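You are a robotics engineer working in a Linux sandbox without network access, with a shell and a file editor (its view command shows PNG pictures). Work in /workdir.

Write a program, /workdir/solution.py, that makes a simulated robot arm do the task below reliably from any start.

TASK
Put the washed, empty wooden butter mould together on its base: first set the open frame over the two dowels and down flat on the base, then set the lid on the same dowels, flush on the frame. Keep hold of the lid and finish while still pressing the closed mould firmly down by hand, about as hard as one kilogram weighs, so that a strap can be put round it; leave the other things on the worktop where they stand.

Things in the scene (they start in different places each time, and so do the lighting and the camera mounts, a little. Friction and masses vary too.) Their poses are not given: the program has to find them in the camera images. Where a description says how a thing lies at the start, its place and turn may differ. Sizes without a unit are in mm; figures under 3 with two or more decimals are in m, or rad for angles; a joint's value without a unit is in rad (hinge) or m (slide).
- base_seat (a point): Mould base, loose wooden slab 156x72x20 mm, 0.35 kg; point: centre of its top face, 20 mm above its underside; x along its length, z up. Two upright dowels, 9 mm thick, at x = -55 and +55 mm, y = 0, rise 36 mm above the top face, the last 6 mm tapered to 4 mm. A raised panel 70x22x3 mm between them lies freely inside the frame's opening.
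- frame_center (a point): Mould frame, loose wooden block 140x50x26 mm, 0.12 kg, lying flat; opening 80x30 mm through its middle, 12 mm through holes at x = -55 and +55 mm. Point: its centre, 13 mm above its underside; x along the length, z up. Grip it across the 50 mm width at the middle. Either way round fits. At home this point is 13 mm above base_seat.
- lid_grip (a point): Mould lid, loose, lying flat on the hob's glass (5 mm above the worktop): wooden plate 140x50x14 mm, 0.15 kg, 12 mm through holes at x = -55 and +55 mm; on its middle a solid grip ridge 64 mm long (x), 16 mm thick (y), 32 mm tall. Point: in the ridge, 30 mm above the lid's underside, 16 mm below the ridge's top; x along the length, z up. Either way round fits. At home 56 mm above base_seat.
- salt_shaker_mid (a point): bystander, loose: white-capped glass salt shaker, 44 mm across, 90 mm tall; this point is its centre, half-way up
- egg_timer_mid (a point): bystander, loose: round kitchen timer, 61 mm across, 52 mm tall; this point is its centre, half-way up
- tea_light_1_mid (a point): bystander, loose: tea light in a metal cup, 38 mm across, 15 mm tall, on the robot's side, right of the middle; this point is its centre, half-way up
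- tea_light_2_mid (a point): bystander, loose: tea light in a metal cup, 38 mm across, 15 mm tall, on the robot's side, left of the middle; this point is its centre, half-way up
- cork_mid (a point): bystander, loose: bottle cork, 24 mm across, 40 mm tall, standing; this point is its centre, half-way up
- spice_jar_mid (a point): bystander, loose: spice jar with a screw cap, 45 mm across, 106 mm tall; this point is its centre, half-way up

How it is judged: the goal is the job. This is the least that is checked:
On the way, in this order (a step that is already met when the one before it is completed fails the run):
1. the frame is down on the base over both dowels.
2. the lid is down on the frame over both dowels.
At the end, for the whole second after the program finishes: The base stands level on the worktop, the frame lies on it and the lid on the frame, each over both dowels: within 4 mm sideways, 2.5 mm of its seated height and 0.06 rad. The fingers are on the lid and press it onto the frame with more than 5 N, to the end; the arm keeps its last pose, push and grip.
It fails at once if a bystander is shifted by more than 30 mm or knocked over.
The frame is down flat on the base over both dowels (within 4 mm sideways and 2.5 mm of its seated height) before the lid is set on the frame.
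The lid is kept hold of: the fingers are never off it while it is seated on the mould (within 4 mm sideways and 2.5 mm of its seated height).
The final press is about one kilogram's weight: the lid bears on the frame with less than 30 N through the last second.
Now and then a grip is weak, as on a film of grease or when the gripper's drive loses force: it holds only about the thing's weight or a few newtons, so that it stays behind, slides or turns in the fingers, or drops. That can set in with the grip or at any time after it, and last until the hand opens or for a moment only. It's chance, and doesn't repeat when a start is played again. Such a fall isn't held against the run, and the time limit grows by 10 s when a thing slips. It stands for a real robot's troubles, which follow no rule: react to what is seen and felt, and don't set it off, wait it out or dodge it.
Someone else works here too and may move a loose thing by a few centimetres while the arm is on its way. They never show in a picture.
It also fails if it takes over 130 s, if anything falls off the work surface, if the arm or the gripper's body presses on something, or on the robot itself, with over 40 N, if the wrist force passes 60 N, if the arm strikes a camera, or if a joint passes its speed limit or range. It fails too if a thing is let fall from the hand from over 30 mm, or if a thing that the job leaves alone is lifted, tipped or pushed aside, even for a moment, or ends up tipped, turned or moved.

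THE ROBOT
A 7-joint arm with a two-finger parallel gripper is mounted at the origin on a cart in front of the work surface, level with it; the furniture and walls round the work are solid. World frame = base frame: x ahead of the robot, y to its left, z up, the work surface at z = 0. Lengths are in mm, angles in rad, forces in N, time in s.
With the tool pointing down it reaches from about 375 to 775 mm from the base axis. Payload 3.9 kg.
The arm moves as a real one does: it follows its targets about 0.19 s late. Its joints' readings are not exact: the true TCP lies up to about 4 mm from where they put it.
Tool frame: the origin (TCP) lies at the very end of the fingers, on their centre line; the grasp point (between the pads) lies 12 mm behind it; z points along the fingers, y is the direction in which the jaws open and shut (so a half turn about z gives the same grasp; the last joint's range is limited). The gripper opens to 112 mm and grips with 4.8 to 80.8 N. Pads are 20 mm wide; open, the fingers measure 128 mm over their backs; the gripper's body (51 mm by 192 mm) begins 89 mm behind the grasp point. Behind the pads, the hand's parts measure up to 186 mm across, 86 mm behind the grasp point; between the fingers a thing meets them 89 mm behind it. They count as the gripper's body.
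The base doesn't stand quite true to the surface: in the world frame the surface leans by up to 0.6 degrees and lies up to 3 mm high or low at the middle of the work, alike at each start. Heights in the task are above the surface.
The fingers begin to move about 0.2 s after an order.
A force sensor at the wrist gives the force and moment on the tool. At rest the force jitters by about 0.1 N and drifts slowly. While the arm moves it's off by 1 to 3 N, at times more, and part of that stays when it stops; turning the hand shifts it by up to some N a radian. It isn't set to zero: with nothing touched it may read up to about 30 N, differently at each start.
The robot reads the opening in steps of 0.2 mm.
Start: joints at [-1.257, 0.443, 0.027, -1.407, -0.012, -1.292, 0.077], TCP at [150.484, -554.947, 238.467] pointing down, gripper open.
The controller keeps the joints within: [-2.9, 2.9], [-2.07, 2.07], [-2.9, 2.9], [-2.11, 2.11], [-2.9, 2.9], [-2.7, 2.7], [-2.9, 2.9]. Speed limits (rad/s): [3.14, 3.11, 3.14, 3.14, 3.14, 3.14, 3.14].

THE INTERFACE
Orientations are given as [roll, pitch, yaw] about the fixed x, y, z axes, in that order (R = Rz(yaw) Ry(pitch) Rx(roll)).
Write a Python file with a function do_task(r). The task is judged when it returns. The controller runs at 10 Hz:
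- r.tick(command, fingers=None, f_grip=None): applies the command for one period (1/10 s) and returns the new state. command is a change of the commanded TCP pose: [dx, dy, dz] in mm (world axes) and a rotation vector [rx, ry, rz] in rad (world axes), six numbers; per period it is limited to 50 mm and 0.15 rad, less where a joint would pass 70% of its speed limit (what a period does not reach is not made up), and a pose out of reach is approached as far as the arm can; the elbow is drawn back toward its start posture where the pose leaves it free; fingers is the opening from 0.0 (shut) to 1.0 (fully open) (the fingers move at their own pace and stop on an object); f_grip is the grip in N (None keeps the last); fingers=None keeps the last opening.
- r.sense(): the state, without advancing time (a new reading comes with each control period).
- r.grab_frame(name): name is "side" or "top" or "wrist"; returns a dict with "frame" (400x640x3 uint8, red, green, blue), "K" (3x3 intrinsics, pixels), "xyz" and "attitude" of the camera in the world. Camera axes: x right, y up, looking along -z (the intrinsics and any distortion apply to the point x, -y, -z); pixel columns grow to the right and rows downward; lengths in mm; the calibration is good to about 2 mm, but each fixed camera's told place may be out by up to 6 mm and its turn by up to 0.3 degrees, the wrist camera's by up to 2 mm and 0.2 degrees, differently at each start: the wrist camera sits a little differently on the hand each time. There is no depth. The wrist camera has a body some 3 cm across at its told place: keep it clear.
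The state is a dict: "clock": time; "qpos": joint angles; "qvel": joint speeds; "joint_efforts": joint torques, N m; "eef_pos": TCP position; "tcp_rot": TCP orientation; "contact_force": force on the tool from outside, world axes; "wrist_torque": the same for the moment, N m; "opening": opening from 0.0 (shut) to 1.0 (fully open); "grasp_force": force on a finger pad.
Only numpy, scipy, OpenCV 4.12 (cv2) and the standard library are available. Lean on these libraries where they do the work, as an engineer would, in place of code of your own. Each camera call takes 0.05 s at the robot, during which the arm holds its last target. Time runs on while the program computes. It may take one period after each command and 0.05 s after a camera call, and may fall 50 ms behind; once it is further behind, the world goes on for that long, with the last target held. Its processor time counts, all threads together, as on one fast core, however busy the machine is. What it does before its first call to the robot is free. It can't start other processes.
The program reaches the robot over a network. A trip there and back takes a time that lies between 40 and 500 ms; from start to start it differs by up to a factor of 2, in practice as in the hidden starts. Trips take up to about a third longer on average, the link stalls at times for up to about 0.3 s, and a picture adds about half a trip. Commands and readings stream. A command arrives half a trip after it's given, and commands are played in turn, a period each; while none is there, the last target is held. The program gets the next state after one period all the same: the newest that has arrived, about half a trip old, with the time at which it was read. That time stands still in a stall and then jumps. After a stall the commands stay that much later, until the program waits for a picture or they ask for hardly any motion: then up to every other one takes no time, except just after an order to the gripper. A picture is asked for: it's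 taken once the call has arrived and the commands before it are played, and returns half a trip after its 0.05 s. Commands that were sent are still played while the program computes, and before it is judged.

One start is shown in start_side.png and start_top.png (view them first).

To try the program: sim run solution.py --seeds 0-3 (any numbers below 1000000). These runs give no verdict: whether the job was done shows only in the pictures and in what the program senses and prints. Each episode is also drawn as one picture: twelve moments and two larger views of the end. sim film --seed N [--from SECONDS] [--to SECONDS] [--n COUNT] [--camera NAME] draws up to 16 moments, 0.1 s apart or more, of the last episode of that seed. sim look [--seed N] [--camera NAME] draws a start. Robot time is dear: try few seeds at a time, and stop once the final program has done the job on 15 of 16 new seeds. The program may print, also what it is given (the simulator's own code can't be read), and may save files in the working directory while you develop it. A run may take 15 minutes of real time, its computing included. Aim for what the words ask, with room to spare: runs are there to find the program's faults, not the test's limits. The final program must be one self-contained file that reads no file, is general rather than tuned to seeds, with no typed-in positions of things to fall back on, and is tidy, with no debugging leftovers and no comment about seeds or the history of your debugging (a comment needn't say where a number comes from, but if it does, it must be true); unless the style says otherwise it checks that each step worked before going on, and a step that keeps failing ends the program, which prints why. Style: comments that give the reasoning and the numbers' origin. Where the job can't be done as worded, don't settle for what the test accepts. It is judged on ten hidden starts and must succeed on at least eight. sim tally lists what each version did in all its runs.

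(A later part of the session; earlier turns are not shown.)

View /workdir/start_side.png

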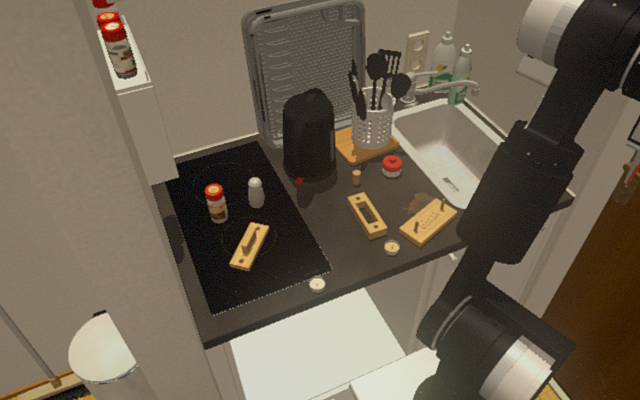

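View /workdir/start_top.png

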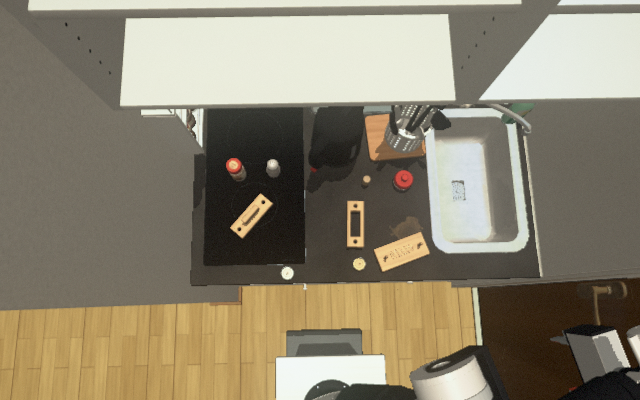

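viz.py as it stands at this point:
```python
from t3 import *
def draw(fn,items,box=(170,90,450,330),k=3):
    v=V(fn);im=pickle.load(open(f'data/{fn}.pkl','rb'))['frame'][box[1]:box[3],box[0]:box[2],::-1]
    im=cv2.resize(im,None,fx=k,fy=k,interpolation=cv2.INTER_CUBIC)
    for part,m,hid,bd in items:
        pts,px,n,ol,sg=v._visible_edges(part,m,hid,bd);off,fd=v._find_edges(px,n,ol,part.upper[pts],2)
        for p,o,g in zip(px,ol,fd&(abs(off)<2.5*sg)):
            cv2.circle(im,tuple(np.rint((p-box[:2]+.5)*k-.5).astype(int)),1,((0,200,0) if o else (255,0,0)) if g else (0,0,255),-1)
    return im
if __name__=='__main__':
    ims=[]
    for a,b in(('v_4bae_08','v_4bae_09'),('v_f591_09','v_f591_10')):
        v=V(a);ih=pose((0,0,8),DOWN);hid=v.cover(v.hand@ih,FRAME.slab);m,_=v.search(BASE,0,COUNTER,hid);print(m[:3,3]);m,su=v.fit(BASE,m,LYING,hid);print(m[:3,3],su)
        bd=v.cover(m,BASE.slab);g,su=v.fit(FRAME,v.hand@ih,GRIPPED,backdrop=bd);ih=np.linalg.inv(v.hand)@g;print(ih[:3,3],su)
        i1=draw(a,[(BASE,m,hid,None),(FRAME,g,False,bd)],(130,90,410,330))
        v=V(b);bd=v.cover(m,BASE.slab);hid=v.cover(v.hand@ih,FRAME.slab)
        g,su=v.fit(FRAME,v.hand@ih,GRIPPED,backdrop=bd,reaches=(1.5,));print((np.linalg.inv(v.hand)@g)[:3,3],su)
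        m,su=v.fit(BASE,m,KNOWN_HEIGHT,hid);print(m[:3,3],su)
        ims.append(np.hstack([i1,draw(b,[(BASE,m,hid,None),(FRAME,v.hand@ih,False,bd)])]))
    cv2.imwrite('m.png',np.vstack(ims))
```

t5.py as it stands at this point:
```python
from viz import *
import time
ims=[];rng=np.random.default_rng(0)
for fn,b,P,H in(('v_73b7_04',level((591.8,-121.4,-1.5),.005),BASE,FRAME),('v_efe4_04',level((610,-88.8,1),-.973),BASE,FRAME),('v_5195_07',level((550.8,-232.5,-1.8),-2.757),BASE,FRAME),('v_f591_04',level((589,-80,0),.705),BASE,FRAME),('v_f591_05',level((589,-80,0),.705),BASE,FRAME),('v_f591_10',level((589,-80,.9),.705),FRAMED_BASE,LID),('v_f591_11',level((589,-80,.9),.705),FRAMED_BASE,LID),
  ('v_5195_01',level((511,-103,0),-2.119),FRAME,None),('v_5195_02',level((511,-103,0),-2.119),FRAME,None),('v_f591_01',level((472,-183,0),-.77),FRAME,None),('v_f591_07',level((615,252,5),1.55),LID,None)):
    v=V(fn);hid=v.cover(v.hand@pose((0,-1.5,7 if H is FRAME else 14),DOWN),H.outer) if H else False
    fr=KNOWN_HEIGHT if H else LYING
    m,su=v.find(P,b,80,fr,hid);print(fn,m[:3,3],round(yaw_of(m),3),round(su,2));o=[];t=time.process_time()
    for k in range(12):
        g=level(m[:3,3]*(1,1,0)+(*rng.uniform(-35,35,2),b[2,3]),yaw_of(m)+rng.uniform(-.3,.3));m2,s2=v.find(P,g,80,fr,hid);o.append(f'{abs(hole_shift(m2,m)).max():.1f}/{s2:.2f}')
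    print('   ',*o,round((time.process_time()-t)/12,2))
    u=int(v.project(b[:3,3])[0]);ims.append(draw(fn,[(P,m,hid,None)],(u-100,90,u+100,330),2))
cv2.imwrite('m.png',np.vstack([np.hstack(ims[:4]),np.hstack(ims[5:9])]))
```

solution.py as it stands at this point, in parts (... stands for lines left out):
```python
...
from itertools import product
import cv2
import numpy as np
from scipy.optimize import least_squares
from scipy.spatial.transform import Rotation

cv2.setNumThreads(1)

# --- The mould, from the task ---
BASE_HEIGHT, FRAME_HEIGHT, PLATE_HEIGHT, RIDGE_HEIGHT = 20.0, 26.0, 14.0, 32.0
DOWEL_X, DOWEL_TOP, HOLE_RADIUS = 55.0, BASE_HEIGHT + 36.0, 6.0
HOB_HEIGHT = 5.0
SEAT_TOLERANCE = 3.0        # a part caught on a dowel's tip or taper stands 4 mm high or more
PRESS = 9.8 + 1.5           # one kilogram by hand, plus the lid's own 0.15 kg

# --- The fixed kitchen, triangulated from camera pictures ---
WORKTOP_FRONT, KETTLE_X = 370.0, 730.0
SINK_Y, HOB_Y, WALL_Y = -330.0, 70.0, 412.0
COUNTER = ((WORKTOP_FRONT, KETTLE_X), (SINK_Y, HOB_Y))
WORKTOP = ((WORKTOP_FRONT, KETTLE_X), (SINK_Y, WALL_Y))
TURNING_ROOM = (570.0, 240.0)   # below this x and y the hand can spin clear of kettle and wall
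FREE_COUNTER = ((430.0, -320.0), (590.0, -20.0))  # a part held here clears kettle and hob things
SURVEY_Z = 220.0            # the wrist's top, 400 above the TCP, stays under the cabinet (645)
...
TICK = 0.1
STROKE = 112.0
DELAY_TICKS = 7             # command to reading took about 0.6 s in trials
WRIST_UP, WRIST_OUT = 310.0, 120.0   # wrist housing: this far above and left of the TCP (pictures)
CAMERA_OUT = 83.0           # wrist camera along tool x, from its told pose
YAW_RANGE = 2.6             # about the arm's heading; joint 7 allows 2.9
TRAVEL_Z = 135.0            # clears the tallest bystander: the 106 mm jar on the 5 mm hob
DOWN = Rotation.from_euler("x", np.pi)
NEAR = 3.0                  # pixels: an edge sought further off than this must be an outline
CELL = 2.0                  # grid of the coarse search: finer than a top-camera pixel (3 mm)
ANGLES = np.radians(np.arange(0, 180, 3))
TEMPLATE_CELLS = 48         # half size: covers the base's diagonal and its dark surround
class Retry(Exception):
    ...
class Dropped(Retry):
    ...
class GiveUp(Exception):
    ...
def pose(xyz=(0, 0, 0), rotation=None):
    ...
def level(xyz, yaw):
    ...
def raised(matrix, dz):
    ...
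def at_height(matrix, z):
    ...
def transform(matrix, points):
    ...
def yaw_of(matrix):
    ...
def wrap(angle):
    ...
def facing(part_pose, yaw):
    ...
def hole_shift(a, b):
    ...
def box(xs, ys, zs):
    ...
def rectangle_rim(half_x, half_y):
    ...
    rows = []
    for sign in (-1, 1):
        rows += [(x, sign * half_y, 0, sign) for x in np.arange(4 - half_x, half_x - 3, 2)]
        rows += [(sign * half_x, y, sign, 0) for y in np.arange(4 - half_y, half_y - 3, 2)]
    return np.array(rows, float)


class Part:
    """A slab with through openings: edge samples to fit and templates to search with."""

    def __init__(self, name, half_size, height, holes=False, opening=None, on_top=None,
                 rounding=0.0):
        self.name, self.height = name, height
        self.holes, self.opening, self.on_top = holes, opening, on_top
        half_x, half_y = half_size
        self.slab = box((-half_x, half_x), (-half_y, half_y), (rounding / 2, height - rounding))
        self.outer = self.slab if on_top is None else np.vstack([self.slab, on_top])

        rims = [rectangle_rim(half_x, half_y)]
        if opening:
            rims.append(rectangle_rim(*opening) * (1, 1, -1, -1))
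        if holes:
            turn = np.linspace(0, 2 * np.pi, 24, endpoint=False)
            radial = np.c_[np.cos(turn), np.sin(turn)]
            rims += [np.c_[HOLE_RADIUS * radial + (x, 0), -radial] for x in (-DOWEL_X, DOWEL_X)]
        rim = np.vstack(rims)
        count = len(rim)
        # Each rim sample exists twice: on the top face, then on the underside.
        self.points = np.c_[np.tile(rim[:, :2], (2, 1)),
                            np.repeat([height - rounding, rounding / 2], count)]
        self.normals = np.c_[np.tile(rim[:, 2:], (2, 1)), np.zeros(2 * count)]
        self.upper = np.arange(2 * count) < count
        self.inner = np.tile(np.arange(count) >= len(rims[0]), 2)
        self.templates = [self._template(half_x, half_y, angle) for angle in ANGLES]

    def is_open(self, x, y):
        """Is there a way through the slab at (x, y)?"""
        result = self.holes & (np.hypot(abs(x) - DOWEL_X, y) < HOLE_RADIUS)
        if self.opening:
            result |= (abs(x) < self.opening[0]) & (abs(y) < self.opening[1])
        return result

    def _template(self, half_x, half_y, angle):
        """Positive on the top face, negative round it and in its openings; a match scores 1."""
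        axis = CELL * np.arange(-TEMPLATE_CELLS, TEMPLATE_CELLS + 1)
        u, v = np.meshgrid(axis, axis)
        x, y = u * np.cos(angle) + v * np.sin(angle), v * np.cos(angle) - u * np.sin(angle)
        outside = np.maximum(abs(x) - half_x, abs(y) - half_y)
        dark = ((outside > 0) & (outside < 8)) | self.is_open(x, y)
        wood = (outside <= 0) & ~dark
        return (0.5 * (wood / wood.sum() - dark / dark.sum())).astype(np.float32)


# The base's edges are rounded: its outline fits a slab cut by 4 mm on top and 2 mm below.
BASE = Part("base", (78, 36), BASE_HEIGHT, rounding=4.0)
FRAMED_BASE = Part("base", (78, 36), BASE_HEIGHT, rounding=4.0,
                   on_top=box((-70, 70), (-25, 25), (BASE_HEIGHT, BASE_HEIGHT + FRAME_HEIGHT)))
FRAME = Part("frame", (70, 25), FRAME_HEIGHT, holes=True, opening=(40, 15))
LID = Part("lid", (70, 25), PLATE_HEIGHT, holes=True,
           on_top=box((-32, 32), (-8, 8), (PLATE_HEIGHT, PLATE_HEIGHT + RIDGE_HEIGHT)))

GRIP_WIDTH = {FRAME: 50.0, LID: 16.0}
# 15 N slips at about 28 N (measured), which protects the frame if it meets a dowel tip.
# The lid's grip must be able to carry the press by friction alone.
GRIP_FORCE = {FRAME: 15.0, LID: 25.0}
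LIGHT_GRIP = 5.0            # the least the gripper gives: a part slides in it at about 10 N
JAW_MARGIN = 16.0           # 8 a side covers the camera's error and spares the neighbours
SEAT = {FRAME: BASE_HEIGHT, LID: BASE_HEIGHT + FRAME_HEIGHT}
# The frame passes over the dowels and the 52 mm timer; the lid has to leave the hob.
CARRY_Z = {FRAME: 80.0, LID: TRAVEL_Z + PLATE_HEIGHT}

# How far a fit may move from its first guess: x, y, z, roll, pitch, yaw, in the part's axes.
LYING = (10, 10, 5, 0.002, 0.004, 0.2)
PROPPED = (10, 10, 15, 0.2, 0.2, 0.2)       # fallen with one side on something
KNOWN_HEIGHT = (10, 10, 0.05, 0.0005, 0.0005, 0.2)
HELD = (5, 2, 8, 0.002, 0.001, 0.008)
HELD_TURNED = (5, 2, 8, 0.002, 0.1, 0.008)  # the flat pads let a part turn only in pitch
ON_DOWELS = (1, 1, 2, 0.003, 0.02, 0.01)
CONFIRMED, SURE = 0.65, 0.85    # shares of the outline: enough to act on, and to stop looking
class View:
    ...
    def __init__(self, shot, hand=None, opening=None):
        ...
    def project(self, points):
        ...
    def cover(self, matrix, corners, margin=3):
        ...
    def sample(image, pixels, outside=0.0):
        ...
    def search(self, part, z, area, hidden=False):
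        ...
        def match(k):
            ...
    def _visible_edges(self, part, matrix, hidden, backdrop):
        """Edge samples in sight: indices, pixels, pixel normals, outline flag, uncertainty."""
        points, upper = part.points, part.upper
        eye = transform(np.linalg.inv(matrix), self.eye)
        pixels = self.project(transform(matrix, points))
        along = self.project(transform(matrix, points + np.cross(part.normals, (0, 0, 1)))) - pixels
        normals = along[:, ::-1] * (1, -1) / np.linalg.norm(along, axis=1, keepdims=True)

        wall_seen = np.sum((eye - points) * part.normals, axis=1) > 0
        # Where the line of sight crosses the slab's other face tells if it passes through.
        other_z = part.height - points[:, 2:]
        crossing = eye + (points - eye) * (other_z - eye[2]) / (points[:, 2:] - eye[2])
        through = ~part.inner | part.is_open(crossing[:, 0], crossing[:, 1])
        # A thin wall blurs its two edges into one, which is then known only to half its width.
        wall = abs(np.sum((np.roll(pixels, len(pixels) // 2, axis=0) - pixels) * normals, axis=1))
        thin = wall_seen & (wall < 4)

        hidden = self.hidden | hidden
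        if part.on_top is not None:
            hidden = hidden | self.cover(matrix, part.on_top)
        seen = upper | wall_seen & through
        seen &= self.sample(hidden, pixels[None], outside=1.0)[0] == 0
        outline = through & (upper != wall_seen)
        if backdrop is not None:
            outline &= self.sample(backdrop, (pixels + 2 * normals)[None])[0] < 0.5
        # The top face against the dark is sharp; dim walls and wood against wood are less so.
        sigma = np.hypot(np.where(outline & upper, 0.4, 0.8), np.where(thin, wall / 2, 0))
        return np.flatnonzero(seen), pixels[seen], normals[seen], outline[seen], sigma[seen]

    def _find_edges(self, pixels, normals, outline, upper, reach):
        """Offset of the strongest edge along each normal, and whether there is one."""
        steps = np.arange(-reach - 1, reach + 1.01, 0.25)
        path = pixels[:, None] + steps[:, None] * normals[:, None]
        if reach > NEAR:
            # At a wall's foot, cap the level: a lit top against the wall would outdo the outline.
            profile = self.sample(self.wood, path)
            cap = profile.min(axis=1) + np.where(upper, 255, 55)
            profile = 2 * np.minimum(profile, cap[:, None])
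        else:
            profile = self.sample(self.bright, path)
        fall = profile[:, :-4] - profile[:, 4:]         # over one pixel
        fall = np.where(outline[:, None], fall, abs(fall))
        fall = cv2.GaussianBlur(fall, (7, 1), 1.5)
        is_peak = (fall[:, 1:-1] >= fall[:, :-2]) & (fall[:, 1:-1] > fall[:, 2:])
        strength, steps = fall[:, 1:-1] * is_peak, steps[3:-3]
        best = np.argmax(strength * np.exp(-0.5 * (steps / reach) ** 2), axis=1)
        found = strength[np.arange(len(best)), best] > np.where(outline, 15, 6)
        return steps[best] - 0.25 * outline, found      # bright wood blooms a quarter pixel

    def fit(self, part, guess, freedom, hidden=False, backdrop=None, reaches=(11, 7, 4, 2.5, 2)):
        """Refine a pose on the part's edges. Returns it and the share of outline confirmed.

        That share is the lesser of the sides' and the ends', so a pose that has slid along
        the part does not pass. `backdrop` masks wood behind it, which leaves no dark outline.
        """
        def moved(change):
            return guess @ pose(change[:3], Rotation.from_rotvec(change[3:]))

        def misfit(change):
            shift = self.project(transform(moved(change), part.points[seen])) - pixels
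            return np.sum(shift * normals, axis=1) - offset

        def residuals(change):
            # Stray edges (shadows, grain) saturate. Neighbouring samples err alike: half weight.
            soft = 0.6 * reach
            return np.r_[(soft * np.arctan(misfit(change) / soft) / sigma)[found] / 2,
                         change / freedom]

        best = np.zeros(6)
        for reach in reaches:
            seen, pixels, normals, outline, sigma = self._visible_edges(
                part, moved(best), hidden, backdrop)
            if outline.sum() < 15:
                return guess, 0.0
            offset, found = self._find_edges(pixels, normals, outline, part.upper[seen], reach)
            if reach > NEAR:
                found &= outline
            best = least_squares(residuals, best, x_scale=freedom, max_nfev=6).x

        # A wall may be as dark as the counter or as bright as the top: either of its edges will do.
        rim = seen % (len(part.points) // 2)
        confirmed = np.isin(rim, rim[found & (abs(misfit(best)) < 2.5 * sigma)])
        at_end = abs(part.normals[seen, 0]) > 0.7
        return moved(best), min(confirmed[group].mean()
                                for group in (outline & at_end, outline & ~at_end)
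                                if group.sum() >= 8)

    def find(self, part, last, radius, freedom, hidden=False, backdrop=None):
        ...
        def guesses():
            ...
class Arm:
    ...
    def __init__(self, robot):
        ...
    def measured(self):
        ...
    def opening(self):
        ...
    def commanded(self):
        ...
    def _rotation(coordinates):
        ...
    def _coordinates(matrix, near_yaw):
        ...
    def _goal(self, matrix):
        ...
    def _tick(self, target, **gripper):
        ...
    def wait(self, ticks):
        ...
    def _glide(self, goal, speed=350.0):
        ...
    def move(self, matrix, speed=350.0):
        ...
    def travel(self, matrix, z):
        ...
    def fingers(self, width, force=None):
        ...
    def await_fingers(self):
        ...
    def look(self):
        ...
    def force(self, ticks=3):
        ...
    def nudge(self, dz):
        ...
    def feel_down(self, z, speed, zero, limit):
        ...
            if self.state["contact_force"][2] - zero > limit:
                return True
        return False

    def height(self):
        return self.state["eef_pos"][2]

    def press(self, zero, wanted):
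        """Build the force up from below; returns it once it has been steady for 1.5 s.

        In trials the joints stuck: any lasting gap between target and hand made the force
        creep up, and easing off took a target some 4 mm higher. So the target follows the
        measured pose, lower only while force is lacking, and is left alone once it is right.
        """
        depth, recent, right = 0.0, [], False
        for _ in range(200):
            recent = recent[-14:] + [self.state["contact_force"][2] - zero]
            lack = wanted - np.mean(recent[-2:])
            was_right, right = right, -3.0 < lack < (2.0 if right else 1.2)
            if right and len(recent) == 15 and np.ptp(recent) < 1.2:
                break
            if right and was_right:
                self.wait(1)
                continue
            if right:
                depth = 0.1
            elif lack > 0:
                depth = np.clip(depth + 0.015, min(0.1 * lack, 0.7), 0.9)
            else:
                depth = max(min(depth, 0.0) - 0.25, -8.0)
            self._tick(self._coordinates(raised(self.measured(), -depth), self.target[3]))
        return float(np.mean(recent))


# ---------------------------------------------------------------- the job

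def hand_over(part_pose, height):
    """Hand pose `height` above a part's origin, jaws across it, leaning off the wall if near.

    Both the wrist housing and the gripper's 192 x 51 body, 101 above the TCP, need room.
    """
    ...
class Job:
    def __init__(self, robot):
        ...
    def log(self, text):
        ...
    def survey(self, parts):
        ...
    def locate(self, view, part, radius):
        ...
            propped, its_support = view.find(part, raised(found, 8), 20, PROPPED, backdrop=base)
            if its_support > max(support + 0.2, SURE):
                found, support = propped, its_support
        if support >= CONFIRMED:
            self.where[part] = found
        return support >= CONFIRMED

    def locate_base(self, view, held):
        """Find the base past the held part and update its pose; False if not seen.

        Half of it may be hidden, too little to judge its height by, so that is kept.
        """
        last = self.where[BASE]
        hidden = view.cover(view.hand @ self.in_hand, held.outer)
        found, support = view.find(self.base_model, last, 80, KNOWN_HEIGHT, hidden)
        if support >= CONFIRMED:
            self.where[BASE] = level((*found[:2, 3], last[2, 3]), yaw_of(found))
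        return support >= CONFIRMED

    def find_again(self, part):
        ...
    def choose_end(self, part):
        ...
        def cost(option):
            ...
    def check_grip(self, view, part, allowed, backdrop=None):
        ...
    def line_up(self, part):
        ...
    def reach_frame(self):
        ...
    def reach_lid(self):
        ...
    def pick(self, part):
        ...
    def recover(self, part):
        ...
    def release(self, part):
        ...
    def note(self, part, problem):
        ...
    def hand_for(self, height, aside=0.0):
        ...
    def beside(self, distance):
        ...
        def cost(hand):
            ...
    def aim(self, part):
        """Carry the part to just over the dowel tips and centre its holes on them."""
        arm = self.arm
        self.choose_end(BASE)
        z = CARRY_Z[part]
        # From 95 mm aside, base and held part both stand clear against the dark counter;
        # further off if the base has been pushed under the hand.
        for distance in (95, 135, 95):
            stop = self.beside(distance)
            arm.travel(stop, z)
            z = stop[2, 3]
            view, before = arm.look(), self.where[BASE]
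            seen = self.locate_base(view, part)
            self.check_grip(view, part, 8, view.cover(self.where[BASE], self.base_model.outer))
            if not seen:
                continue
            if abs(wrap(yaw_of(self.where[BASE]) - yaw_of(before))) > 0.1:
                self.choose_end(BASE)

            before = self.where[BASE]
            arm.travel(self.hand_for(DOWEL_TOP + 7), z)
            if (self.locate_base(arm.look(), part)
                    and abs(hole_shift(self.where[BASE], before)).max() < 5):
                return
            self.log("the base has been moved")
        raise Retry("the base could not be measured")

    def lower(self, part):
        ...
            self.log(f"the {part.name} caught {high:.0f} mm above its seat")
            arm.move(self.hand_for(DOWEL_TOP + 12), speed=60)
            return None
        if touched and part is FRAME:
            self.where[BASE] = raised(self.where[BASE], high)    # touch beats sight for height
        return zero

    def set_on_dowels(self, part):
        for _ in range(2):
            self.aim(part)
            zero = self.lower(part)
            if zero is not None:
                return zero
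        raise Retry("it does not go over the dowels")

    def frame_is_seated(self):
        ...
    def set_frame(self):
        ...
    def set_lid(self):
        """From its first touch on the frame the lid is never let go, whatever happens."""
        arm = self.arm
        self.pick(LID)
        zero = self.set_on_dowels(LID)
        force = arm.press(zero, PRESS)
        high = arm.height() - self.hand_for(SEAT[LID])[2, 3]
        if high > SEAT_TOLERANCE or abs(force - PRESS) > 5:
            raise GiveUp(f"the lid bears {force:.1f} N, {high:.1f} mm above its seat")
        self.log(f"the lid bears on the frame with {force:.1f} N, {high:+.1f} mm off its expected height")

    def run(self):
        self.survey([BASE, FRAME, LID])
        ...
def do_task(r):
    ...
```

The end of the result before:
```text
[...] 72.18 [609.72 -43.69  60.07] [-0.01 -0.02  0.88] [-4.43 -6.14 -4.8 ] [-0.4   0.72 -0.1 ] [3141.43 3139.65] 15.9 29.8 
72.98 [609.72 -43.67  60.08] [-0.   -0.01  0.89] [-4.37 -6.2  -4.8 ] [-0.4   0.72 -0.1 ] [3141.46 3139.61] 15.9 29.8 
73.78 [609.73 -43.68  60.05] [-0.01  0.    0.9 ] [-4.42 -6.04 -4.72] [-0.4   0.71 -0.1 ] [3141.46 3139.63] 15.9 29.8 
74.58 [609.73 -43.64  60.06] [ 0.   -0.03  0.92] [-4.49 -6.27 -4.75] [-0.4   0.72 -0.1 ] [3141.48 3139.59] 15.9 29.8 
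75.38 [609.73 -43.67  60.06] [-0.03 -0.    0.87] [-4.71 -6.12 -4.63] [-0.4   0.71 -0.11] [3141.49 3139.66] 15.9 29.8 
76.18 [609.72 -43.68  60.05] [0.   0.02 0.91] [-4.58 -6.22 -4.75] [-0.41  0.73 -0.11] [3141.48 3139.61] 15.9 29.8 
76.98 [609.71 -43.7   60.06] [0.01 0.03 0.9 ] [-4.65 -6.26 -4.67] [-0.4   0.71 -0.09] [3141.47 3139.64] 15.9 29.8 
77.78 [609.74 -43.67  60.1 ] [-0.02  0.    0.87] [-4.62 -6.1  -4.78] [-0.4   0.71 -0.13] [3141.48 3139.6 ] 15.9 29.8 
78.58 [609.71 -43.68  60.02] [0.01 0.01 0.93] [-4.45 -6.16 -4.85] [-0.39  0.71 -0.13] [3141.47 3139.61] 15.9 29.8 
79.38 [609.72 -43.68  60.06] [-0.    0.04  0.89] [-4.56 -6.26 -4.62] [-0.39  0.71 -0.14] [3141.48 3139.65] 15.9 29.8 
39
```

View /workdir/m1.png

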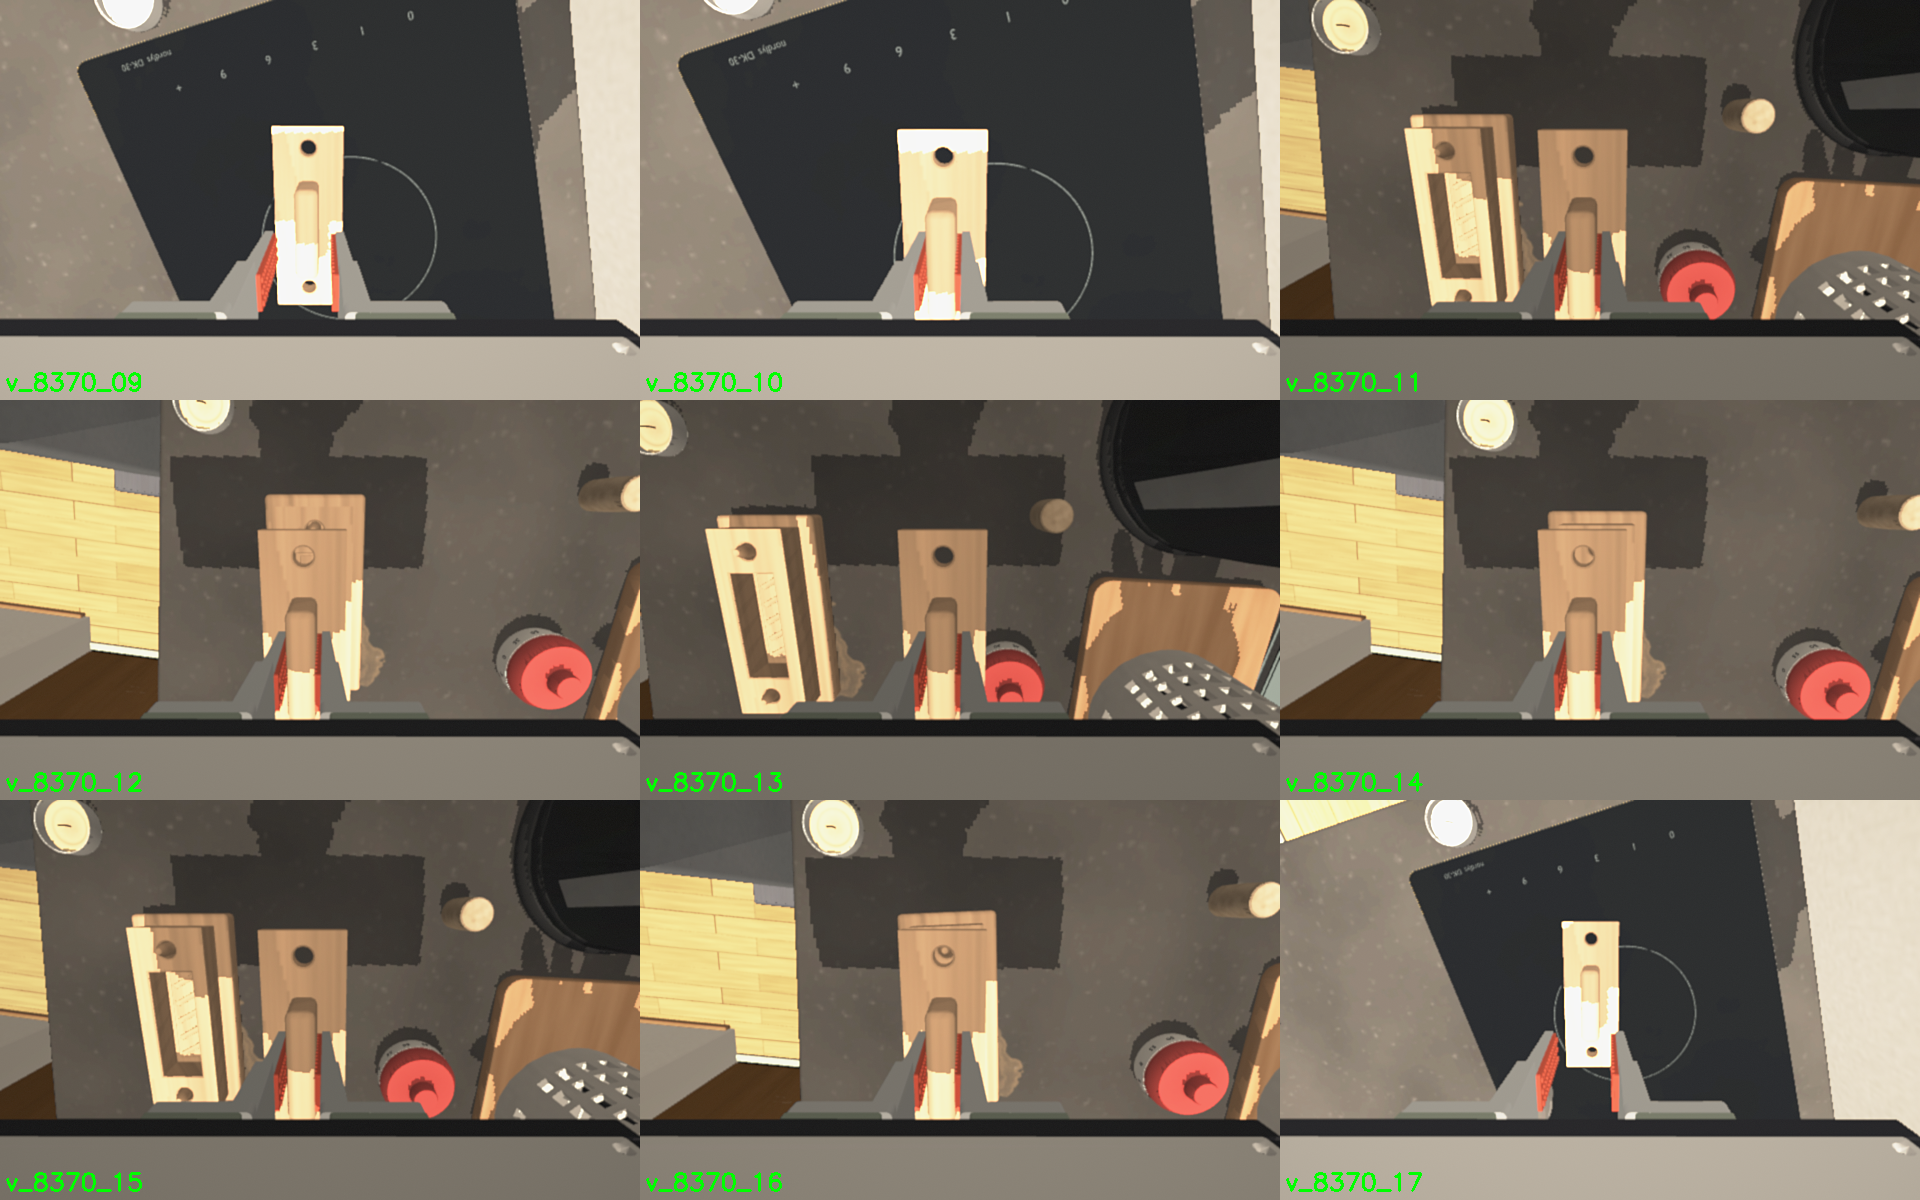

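```bash
cd /workdir; python3 - <<'E'
s=open('solution.py').read()
def rep(a,b):
    global s
    assert s.count(a)==1,a
    s=s.replace(a,b)
a=s.index("class Part:");b=s.index("    def is_open")
s=s[:a]+'''class Part:
    """A slab with through openings: edge samples to fit and templates to search with.

    `block` is a box (half x, half y, height) standing on the slab. It hides edges behind it,
    and its own edges are sampled too if they are `sharp`.
    """

    def __init__(self, name, half_size, height, holes=False, opening=None, rounding=0.0,
                 block=None, sharp=False):
        self.name, self.height, self.holes, self.opening = name, height, holes, opening
        half_x, half_y = half_size
        low, high = rounding / 2, height - rounding
        self.slab = self.outer = box((-half_x, half_x), (-half_y, half_y), (low, high))
        self.block = None

        rims = [(rectangle_rim(half_x, half_y), low, high, "outer")]
        if opening:
            rims.append((rectangle_rim(*opening) * (1, 1, -1, -1), low, high, "inner"))
        if holes:
            turn = np.linspace(0, 2 * np.pi, 24, endpoint=False)
            radial = np.c_[np.cos(turn), np.sin(turn)]
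            rims += [(np.c_[HOLE_RADIUS * radial + (x, 0), -radial], low, high, "inner")
                     for x in (-DOWEL_X, DOWEL_X)]
        if block:
            x, y, top = *block[:2], height + block[2]
            self.block = box((-x, x), (-y, y), (height, top))
            self.outer = np.vstack([self.slab, self.block])
            if sharp:
                rims.append((rectangle_rim(x, y), height, top, "block"))

        # Each rim sample exists twice: at the top of its wall, then at the foot.
        rim = np.vstack([samples for samples, *_ in rims])
        counts = [len(samples) for samples, *_ in rims]
        feet, tops, kinds = (np.repeat(column, counts) for column in list(zip(*rims))[1:])
        self.points = np.c_[np.tile(rim[:, :2], (2, 1)), np.r_[tops, feet]]
        self.normals = np.c_[np.tile(rim[:, 2:], (2, 1)), np.zeros(2 * len(rim))]
        self.upper = np.arange(2 * len(rim)) < len(rim)
        self.inner, self.on_block = np.tile(kinds == "inner", 2), np.tile(kinds == "block", 2)
        self.templates = [self._template(half_x, half_y, angle) for angle in ANGLES]

'''+s[b:]
rep('''                   on_top=box((-70, 70), (-25, 25), (BASE_HEIGHT, BASE_HEIGHT + FRAME_HEIGHT)))''','''                   block=(70, 25, FRAME_HEIGHT), sharp=True)''')
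rep('''holes=True,
           on_top=box((-32, 32), (-8, 8), (PLATE_HEIGHT, PLATE_HEIGHT + RIDGE_HEIGHT)))''','''holes=True, block=(32, 8, RIDGE_HEIGHT))''')
a=s.index("        hidden = self.hidden | hidden\n        if part.on_top");b=s.index("    def _find_edges")
s=s[:a]+'''        beyond = (pixels + 2.5 * normals)[None]
        seen = upper | wall_seen & through
        seen &= self.sample(self.hidden | hidden, pixels[None], outside=1.0)[0] == 0
        outline = through & (upper != wall_seen)
        if backdrop is not None:
            outline &= self.sample(backdrop, beyond)[0] < 0.5
        if part.block is not None:
            seen &= part.on_block | (self.sample(self.cover(matrix, part.block), pixels[None])[0] == 0)
            outline &= ~part.on_block | (self.sample(self.cover(matrix, part.slab, 0), beyond)[0] < 0.5)
        # The top face against the dark is sharp. Dim walls and wood against wood are less so,
        # and a frame on the base has some play.
        sharp = outline & upper & ~part.on_block
        sigma = np.hypot(np.where(sharp, 0.4, 0.8), np.where(thin, wall / 2, 0))
        # A true outline has something darker beyond it than the top face within.
        within = (pixels - (2.5 + wall * ~upper)[:, None] * normals)[None]
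        stands_out = self.sample(self.wood, beyond)[0] < 0.8 * self.sample(self.wood, within)[0]
        return (np.flatnonzero(seen),
                *(values[seen] for values in (pixels, normals, outline, sigma, stands_out)))

'''+s[b:]
rep('"""Edge samples in sight: indices, pixels, pixel normals, outline flag, uncertainty."""','"""Samples in sight: indices, pixels, normals, is outline, uncertainty, has dark beyond."""')
rep("seen, pixels, normals, outline, sigma = self","seen, pixels, normals, outline, sigma, stands_out = self")
rep("confirmed = np.isin(","confirmed = stands_out & np.isin(")
rep("def locate_base(self, view, held):","def locate_base(self, view, model, held):")
rep("view.find(self.base_model, last,","view.find(model, last,")
rep("seen = self.locate_base(view, part)","seen = self.locate_base(view, self.base_model, part)")
a=s.index("            before = self.where[BASE]\n            arm.travel(self.hand_for(DOWEL_TOP + 7)");b=s.index("    def set_on_dowels")
s=s[:a]+'''            if self.centre(part, z):
                return
        raise Retry("the base could not be measured")

    def centre(self, part, z):
        """From straight above, an end and a side of the base show: correct until they agree."""
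        for _ in range(3):
            before = self.where[BASE]
            self.arm.travel(self.hand_for(DOWEL_TOP + 7), z)
            if not self.locate_base(self.arm.look(), BASE, part):
                break
            shift = abs(hole_shift(self.where[BASE], before)).max()
            if shift < 4:
                return True
            self.log(f"the base is {shift:.0f} mm from where it was seen")
        return False

    def lower(self, part):
        """Feel the part down the dowels; returns the free hand's force reading, None if caught."""
        arm = self.arm
        arm.move(self.hand_for(DOWEL_TOP + 4))
        zero = arm.force(6)
        seat_z = self.hand_for(SEAT[part])[2, 3]
        touched = any(arm.feel_down(seat_z + above, speed, zero, limit)
                      for above, speed, limit in DESCENT[part])
        if part is LID and arm.height() - seat_z > SEAT_TOLERANCE:
            # On the dowel tips, or seated after sliding out? A light grip yields only if it slid.
            arm.fingers(0, LIGHT_GRIP)
            arm.wait(DELAY_TICKS)
            arm.feel_down(seat_z + 1.5, 1.5, zero, 15.0)
            arm.wait(DELAY_TICKS)
            arm.fingers(0, GRIP_FORCE[LID])
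        high = arm.height() - seat_z
        # A frame that stops short but past the 6 mm tapers has slid in the fingers: it is home.
        if high > (SEAT_TOLERANCE if part is LID else 20):
            self.log(f"the {part.name} caught {high:.0f} mm above its seat")
            arm.move(self.hand_for(DOWEL_TOP + 12), speed=60)
            return None
        if part is FRAME and touched and abs(high) < 2:
            self.where[BASE] = raised(self.where[BASE], high)    # touch beats sight for height
        return zero

'''+s[b:]
rep("# The frame passes over the dowels and","""# Stages of the descent: (down to this far above the seat, speed, force that stops it). Slow
# at the dowel tips, while a frame that fell would leave the pads, and at the seat itself.
DESCENT = {FRAME: ((17, 5.0, 6.0), (3, 15.0, 6.0), (-4, 1.5, 3.0)),
           LID: ((2.2, 3.0, 6.0), (-1.5, 0.5, 2.0), (-8, 1.0, 2.0))}
# The frame passes over the dowels and""")
a=s.index("    def press(self");b=s.index("# ---------------------------------------------------------------- the job")
s=s[:a]+'''    def rest(self, depth):
        """Put the target `depth` under the measured pose."""
        self._tick(self._coordinates(raised(self.measured(), -depth), self.target[3]))

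    def press(self, zero, wanted):
        """Build the force up from below; returns it once it has been steady for 1.5 s.

        In trials the joints stuck, and any lasting gap between target and hand made the force
        creep up. So the target follows the hand, lower only while force is lacking, and the
        last 2 N are left to that creep.
        """
        depth = 0.0
        for _ in range(60):
            lack = wanted - (self.state["contact_force"][2] - zero)
            if lack < 2.0:
                break
            depth = np.clip(depth + 0.015, min(0.08 * lack, 0.6), 1.0)
            self.rest(depth)
        self.rest(0.1)
        forces = [self.force(1) for _ in range(15)]
        while np.ptp(forces[-15:]) > 1.2 and len(forces) < 50:
            forces.append(self.force(1))
        return np.mean(forces[-5:]) - zero

    def unload(self, zero):
        """The sticking joints give no fine release, so come off altogether and touch again."""
        touch_z = self.height()
        while self.state["contact_force"][2] - zero > 3 and self.target[2] < touch_z + 9:
            self.nudge(0.5)
        self.wait(DELAY_TICKS)
        self.move(at_height(self.commanded, touch_z + 1.2), speed=8)
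        self.wait(DELAY_TICKS)
        self.feel_down(touch_z - 1, 0.4, zero, 1.5)


'''+s[b:]
rep('''        force = arm.press(zero, PRESS)
''','''        force = arm.press(zero, PRESS)
        for _ in range(3):
            if -2.5 < force - PRESS < 3.5 or arm.state["clock"] > LAST_ADJUSTMENT:
                break
            if force > PRESS:
                arm.unload(zero)
            force = arm.press(zero, PRESS)
''')
rep("HOB_HEIGHT = 5.0\n","HOB_HEIGHT = 5.0\nLAST_ADJUSTMENT = 110.0     # s: redoing the press takes up to 20 of the 130 allowed\n")
open('solution.py','w').write(s)
v=open('viz.py').read()
v=v.replace("pts,px,n,ol,sg=","pts,px,n,ol,sg,so=").replace("abs(off)<2.5*sg)","abs(off)<2.5*sg)&(so|~ol)")
open('viz.py','w').write(v)
E
cat > t6.py <<'E'
from viz import *
import time,glob
ims=[];rng=np.random.default_rng(0)
b=level((490.3,-206.2,-.1),1.67)
for fn,P in(('v_8370_11',FRAMED_BASE),('v_8370_12',BASE),('v_8370_13',FRAMED_BASE),('v_8370_14',BASE),('v_8370_15',FRAMED_BASE),('v_8370_16',BASE),('v_8370_04',BASE),('v_8370_06',FRAMED_BASE)):
    v=V(fn);hid=v.cover(v.hand@pose((.6,-.6,14.7),DOWN),LID.outer) if int(fn[-2:])>9 else v.cover(v.hand@pose((-.5,-.6,8.9),DOWN),FRAME.outer) if fn[-1]=='4' else False
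    m,su=v.find(P,b,80,KNOWN_HEIGHT,hid);print(fn,m[:3,3],round(yaw_of(m),3),round(su,2));o=[];t=time.process_time()
    for k in range(12):
        g=level(m[:3,3]+(*rng.uniform(-3*k,3*k,2),0),yaw_of(m)+rng.uniform(-.02*k,.02*k));m2,s2=v.find(P,g,80,KNOWN_HEIGHT,hid);o.append(f'{abs(hole_shift(m2,m)).max():.1f}/{s2:.2f}')
    print('   ',*o,round((time.process_time()-t)/12,2))
    u=max(int(v.project(b[:3,3])[0]),100);ims.append(draw(fn,[(P,m,hid,None)],(u-100,90,u+100,330),2))
cv2.imwrite('m.png',np.vstack([np.hstack(ims[:4]),np.hstack(ims[4:8])]))
# regression: lying parts in every recorded first/second look
for i,c,y in[('e14f',(428.3,-204.9),-.594),('8370',(562.7,-33.7),.461),('1970',(462,-197.4),-1.613),('326e',(634,-10.6),.465),('4230',(548.1,-147.9),-1.912),('66e8',(590.4,-81.9),-1.832),('8926',(514.1,-67.5),-1.75),('b50b',(604.2,-109.2),-2.363)]:
    o=[]
    for k in (1,2)+((4,5) if i=='326e' else ()): o.append(round(V(f'v_{i}_0{k}').fit(FRAME,level((*c,0),y),LYING)[1],2))
    v=V(f'v_{i}_03');o.append(round(v.fit(FRAME,v.hand@pose((0,-1,21 if i in('e14f','326e','8926') else 7),DOWN),HELD)[1],2));print(i,o)
E
python3 t6.py
```

View /workdir/m.png

```text
v_8370_11 [ 494.96 -205.35   -0.11] 1.728 0.95
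    0.0/0.95 0.0/0.95 0.0/0.95 26.9/0.45 26.9/0.45 26.9/0.45 0.0/0.95 26.9/0.45 0.0/0.95 22.7/0.62 26.9/0.45 26.9/0.45 0.29
v_8370_12 [ 494.66 -204.56   -0.1 ] 1.727 0.97
    0.0/0.97 0.0/0.97 0.0/0.97 0.0/0.97 0.0/0.97 0.0/0.97 0.0/0.96 0.0/0.97 0.0/0.99 0.0/0.97 0.0/0.97 0.0/0.97 0.17
v_8370_13 [ 495.12 -206.03   -0.1 ] 1.729 0.83
    0.0/0.83 0.0/0.83 0.0/0.83 0.0/0.83 0.0/0.83 7.9/0.48 7.9/0.48 7.9/0.48 7.9/0.48 7.9/0.48 7.9/0.48 7.9/0.48 0.55
v_8370_14 [ 494.79 -204.44   -0.1 ] 1.728 1.0
    0.0/1.00 0.0/1.00 0.0/1.00 0.0/1.00 0.0/1.00 0.0/1.00 0.0/1.00 0.0/1.00 0.0/1.00 0.0/1.00 0.0/1.00 0.0/1.00 0.12
v_8370_15 [ 494.92 -205.59   -0.11] 1.728 0.96
    0.0/0.96 0.0/0.96 0.0/0.96 0.0/0.96 0.0/0.96 0.0/0.96 0.0/0.96 0.0/0.96 0.0/0.96 26.9/0.45 0.0/0.96 0.0/0.96 0.19
v_8370_16 [ 494.74 -204.58   -0.1 ] 1.727 1.0
    0.0/1.00 0.0/1.00 0.0/1.00 0.0/1.00 0.0/1.00 14.8/1.00 0.0/1.00 0.0/1.00 0.0/1.00 0.0/1.00 0.0/1.00 0.0/1.00 0.08
v_8370_04 [ 494.1  -205.99   -0.1 ] 1.726 1.0
    0.0/1.00 0.0/1.00 0.0/1.00 0.0/1.00 0.0/1.00 0.0/1.00 0.0/1.00 0.0/1.00 0.0/1.00 0.0/1.00 0.0/1.00 0.0/1.00 0.11
v_8370_06 [ 494.91 -205.68   -0.11] 1.728 0.98
    0.0/0.98 0.0/0.98 0.0/0.98 0.0/0.98 0.0/0.98 0.0/0.98 24.5/0.44 0.0/0.98 24.4/0.44 30.6/0.46 24.5/0.44 30.6/0.45 0.22
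e14f [np.float64(0.99), np.float64(0.99), np.float64(0.97)]
8370 [np.float64(0.99), np.float64(0.92), np.float64(0.78)]
1970 [np.float64(0.98), np.float64(1.0), np.float64(0.8)]
326e [np.float64(0.98), np.float64(0.95), np.float64(0.76), np.float64(0.88), np.float64(0.92)]
4230 [np.float64(0.98), np.float64(0.99), np.float64(0.8)]
66e8 [np.float64(1.0), np.float64(1.0), np.float64(0.8)]
8926 [np.float64(1.0), np.float64(1.0), np.float64(0.98)]
b50b [np.float64(0.97), np.float64(1.0), np.float64(0.8)]
```

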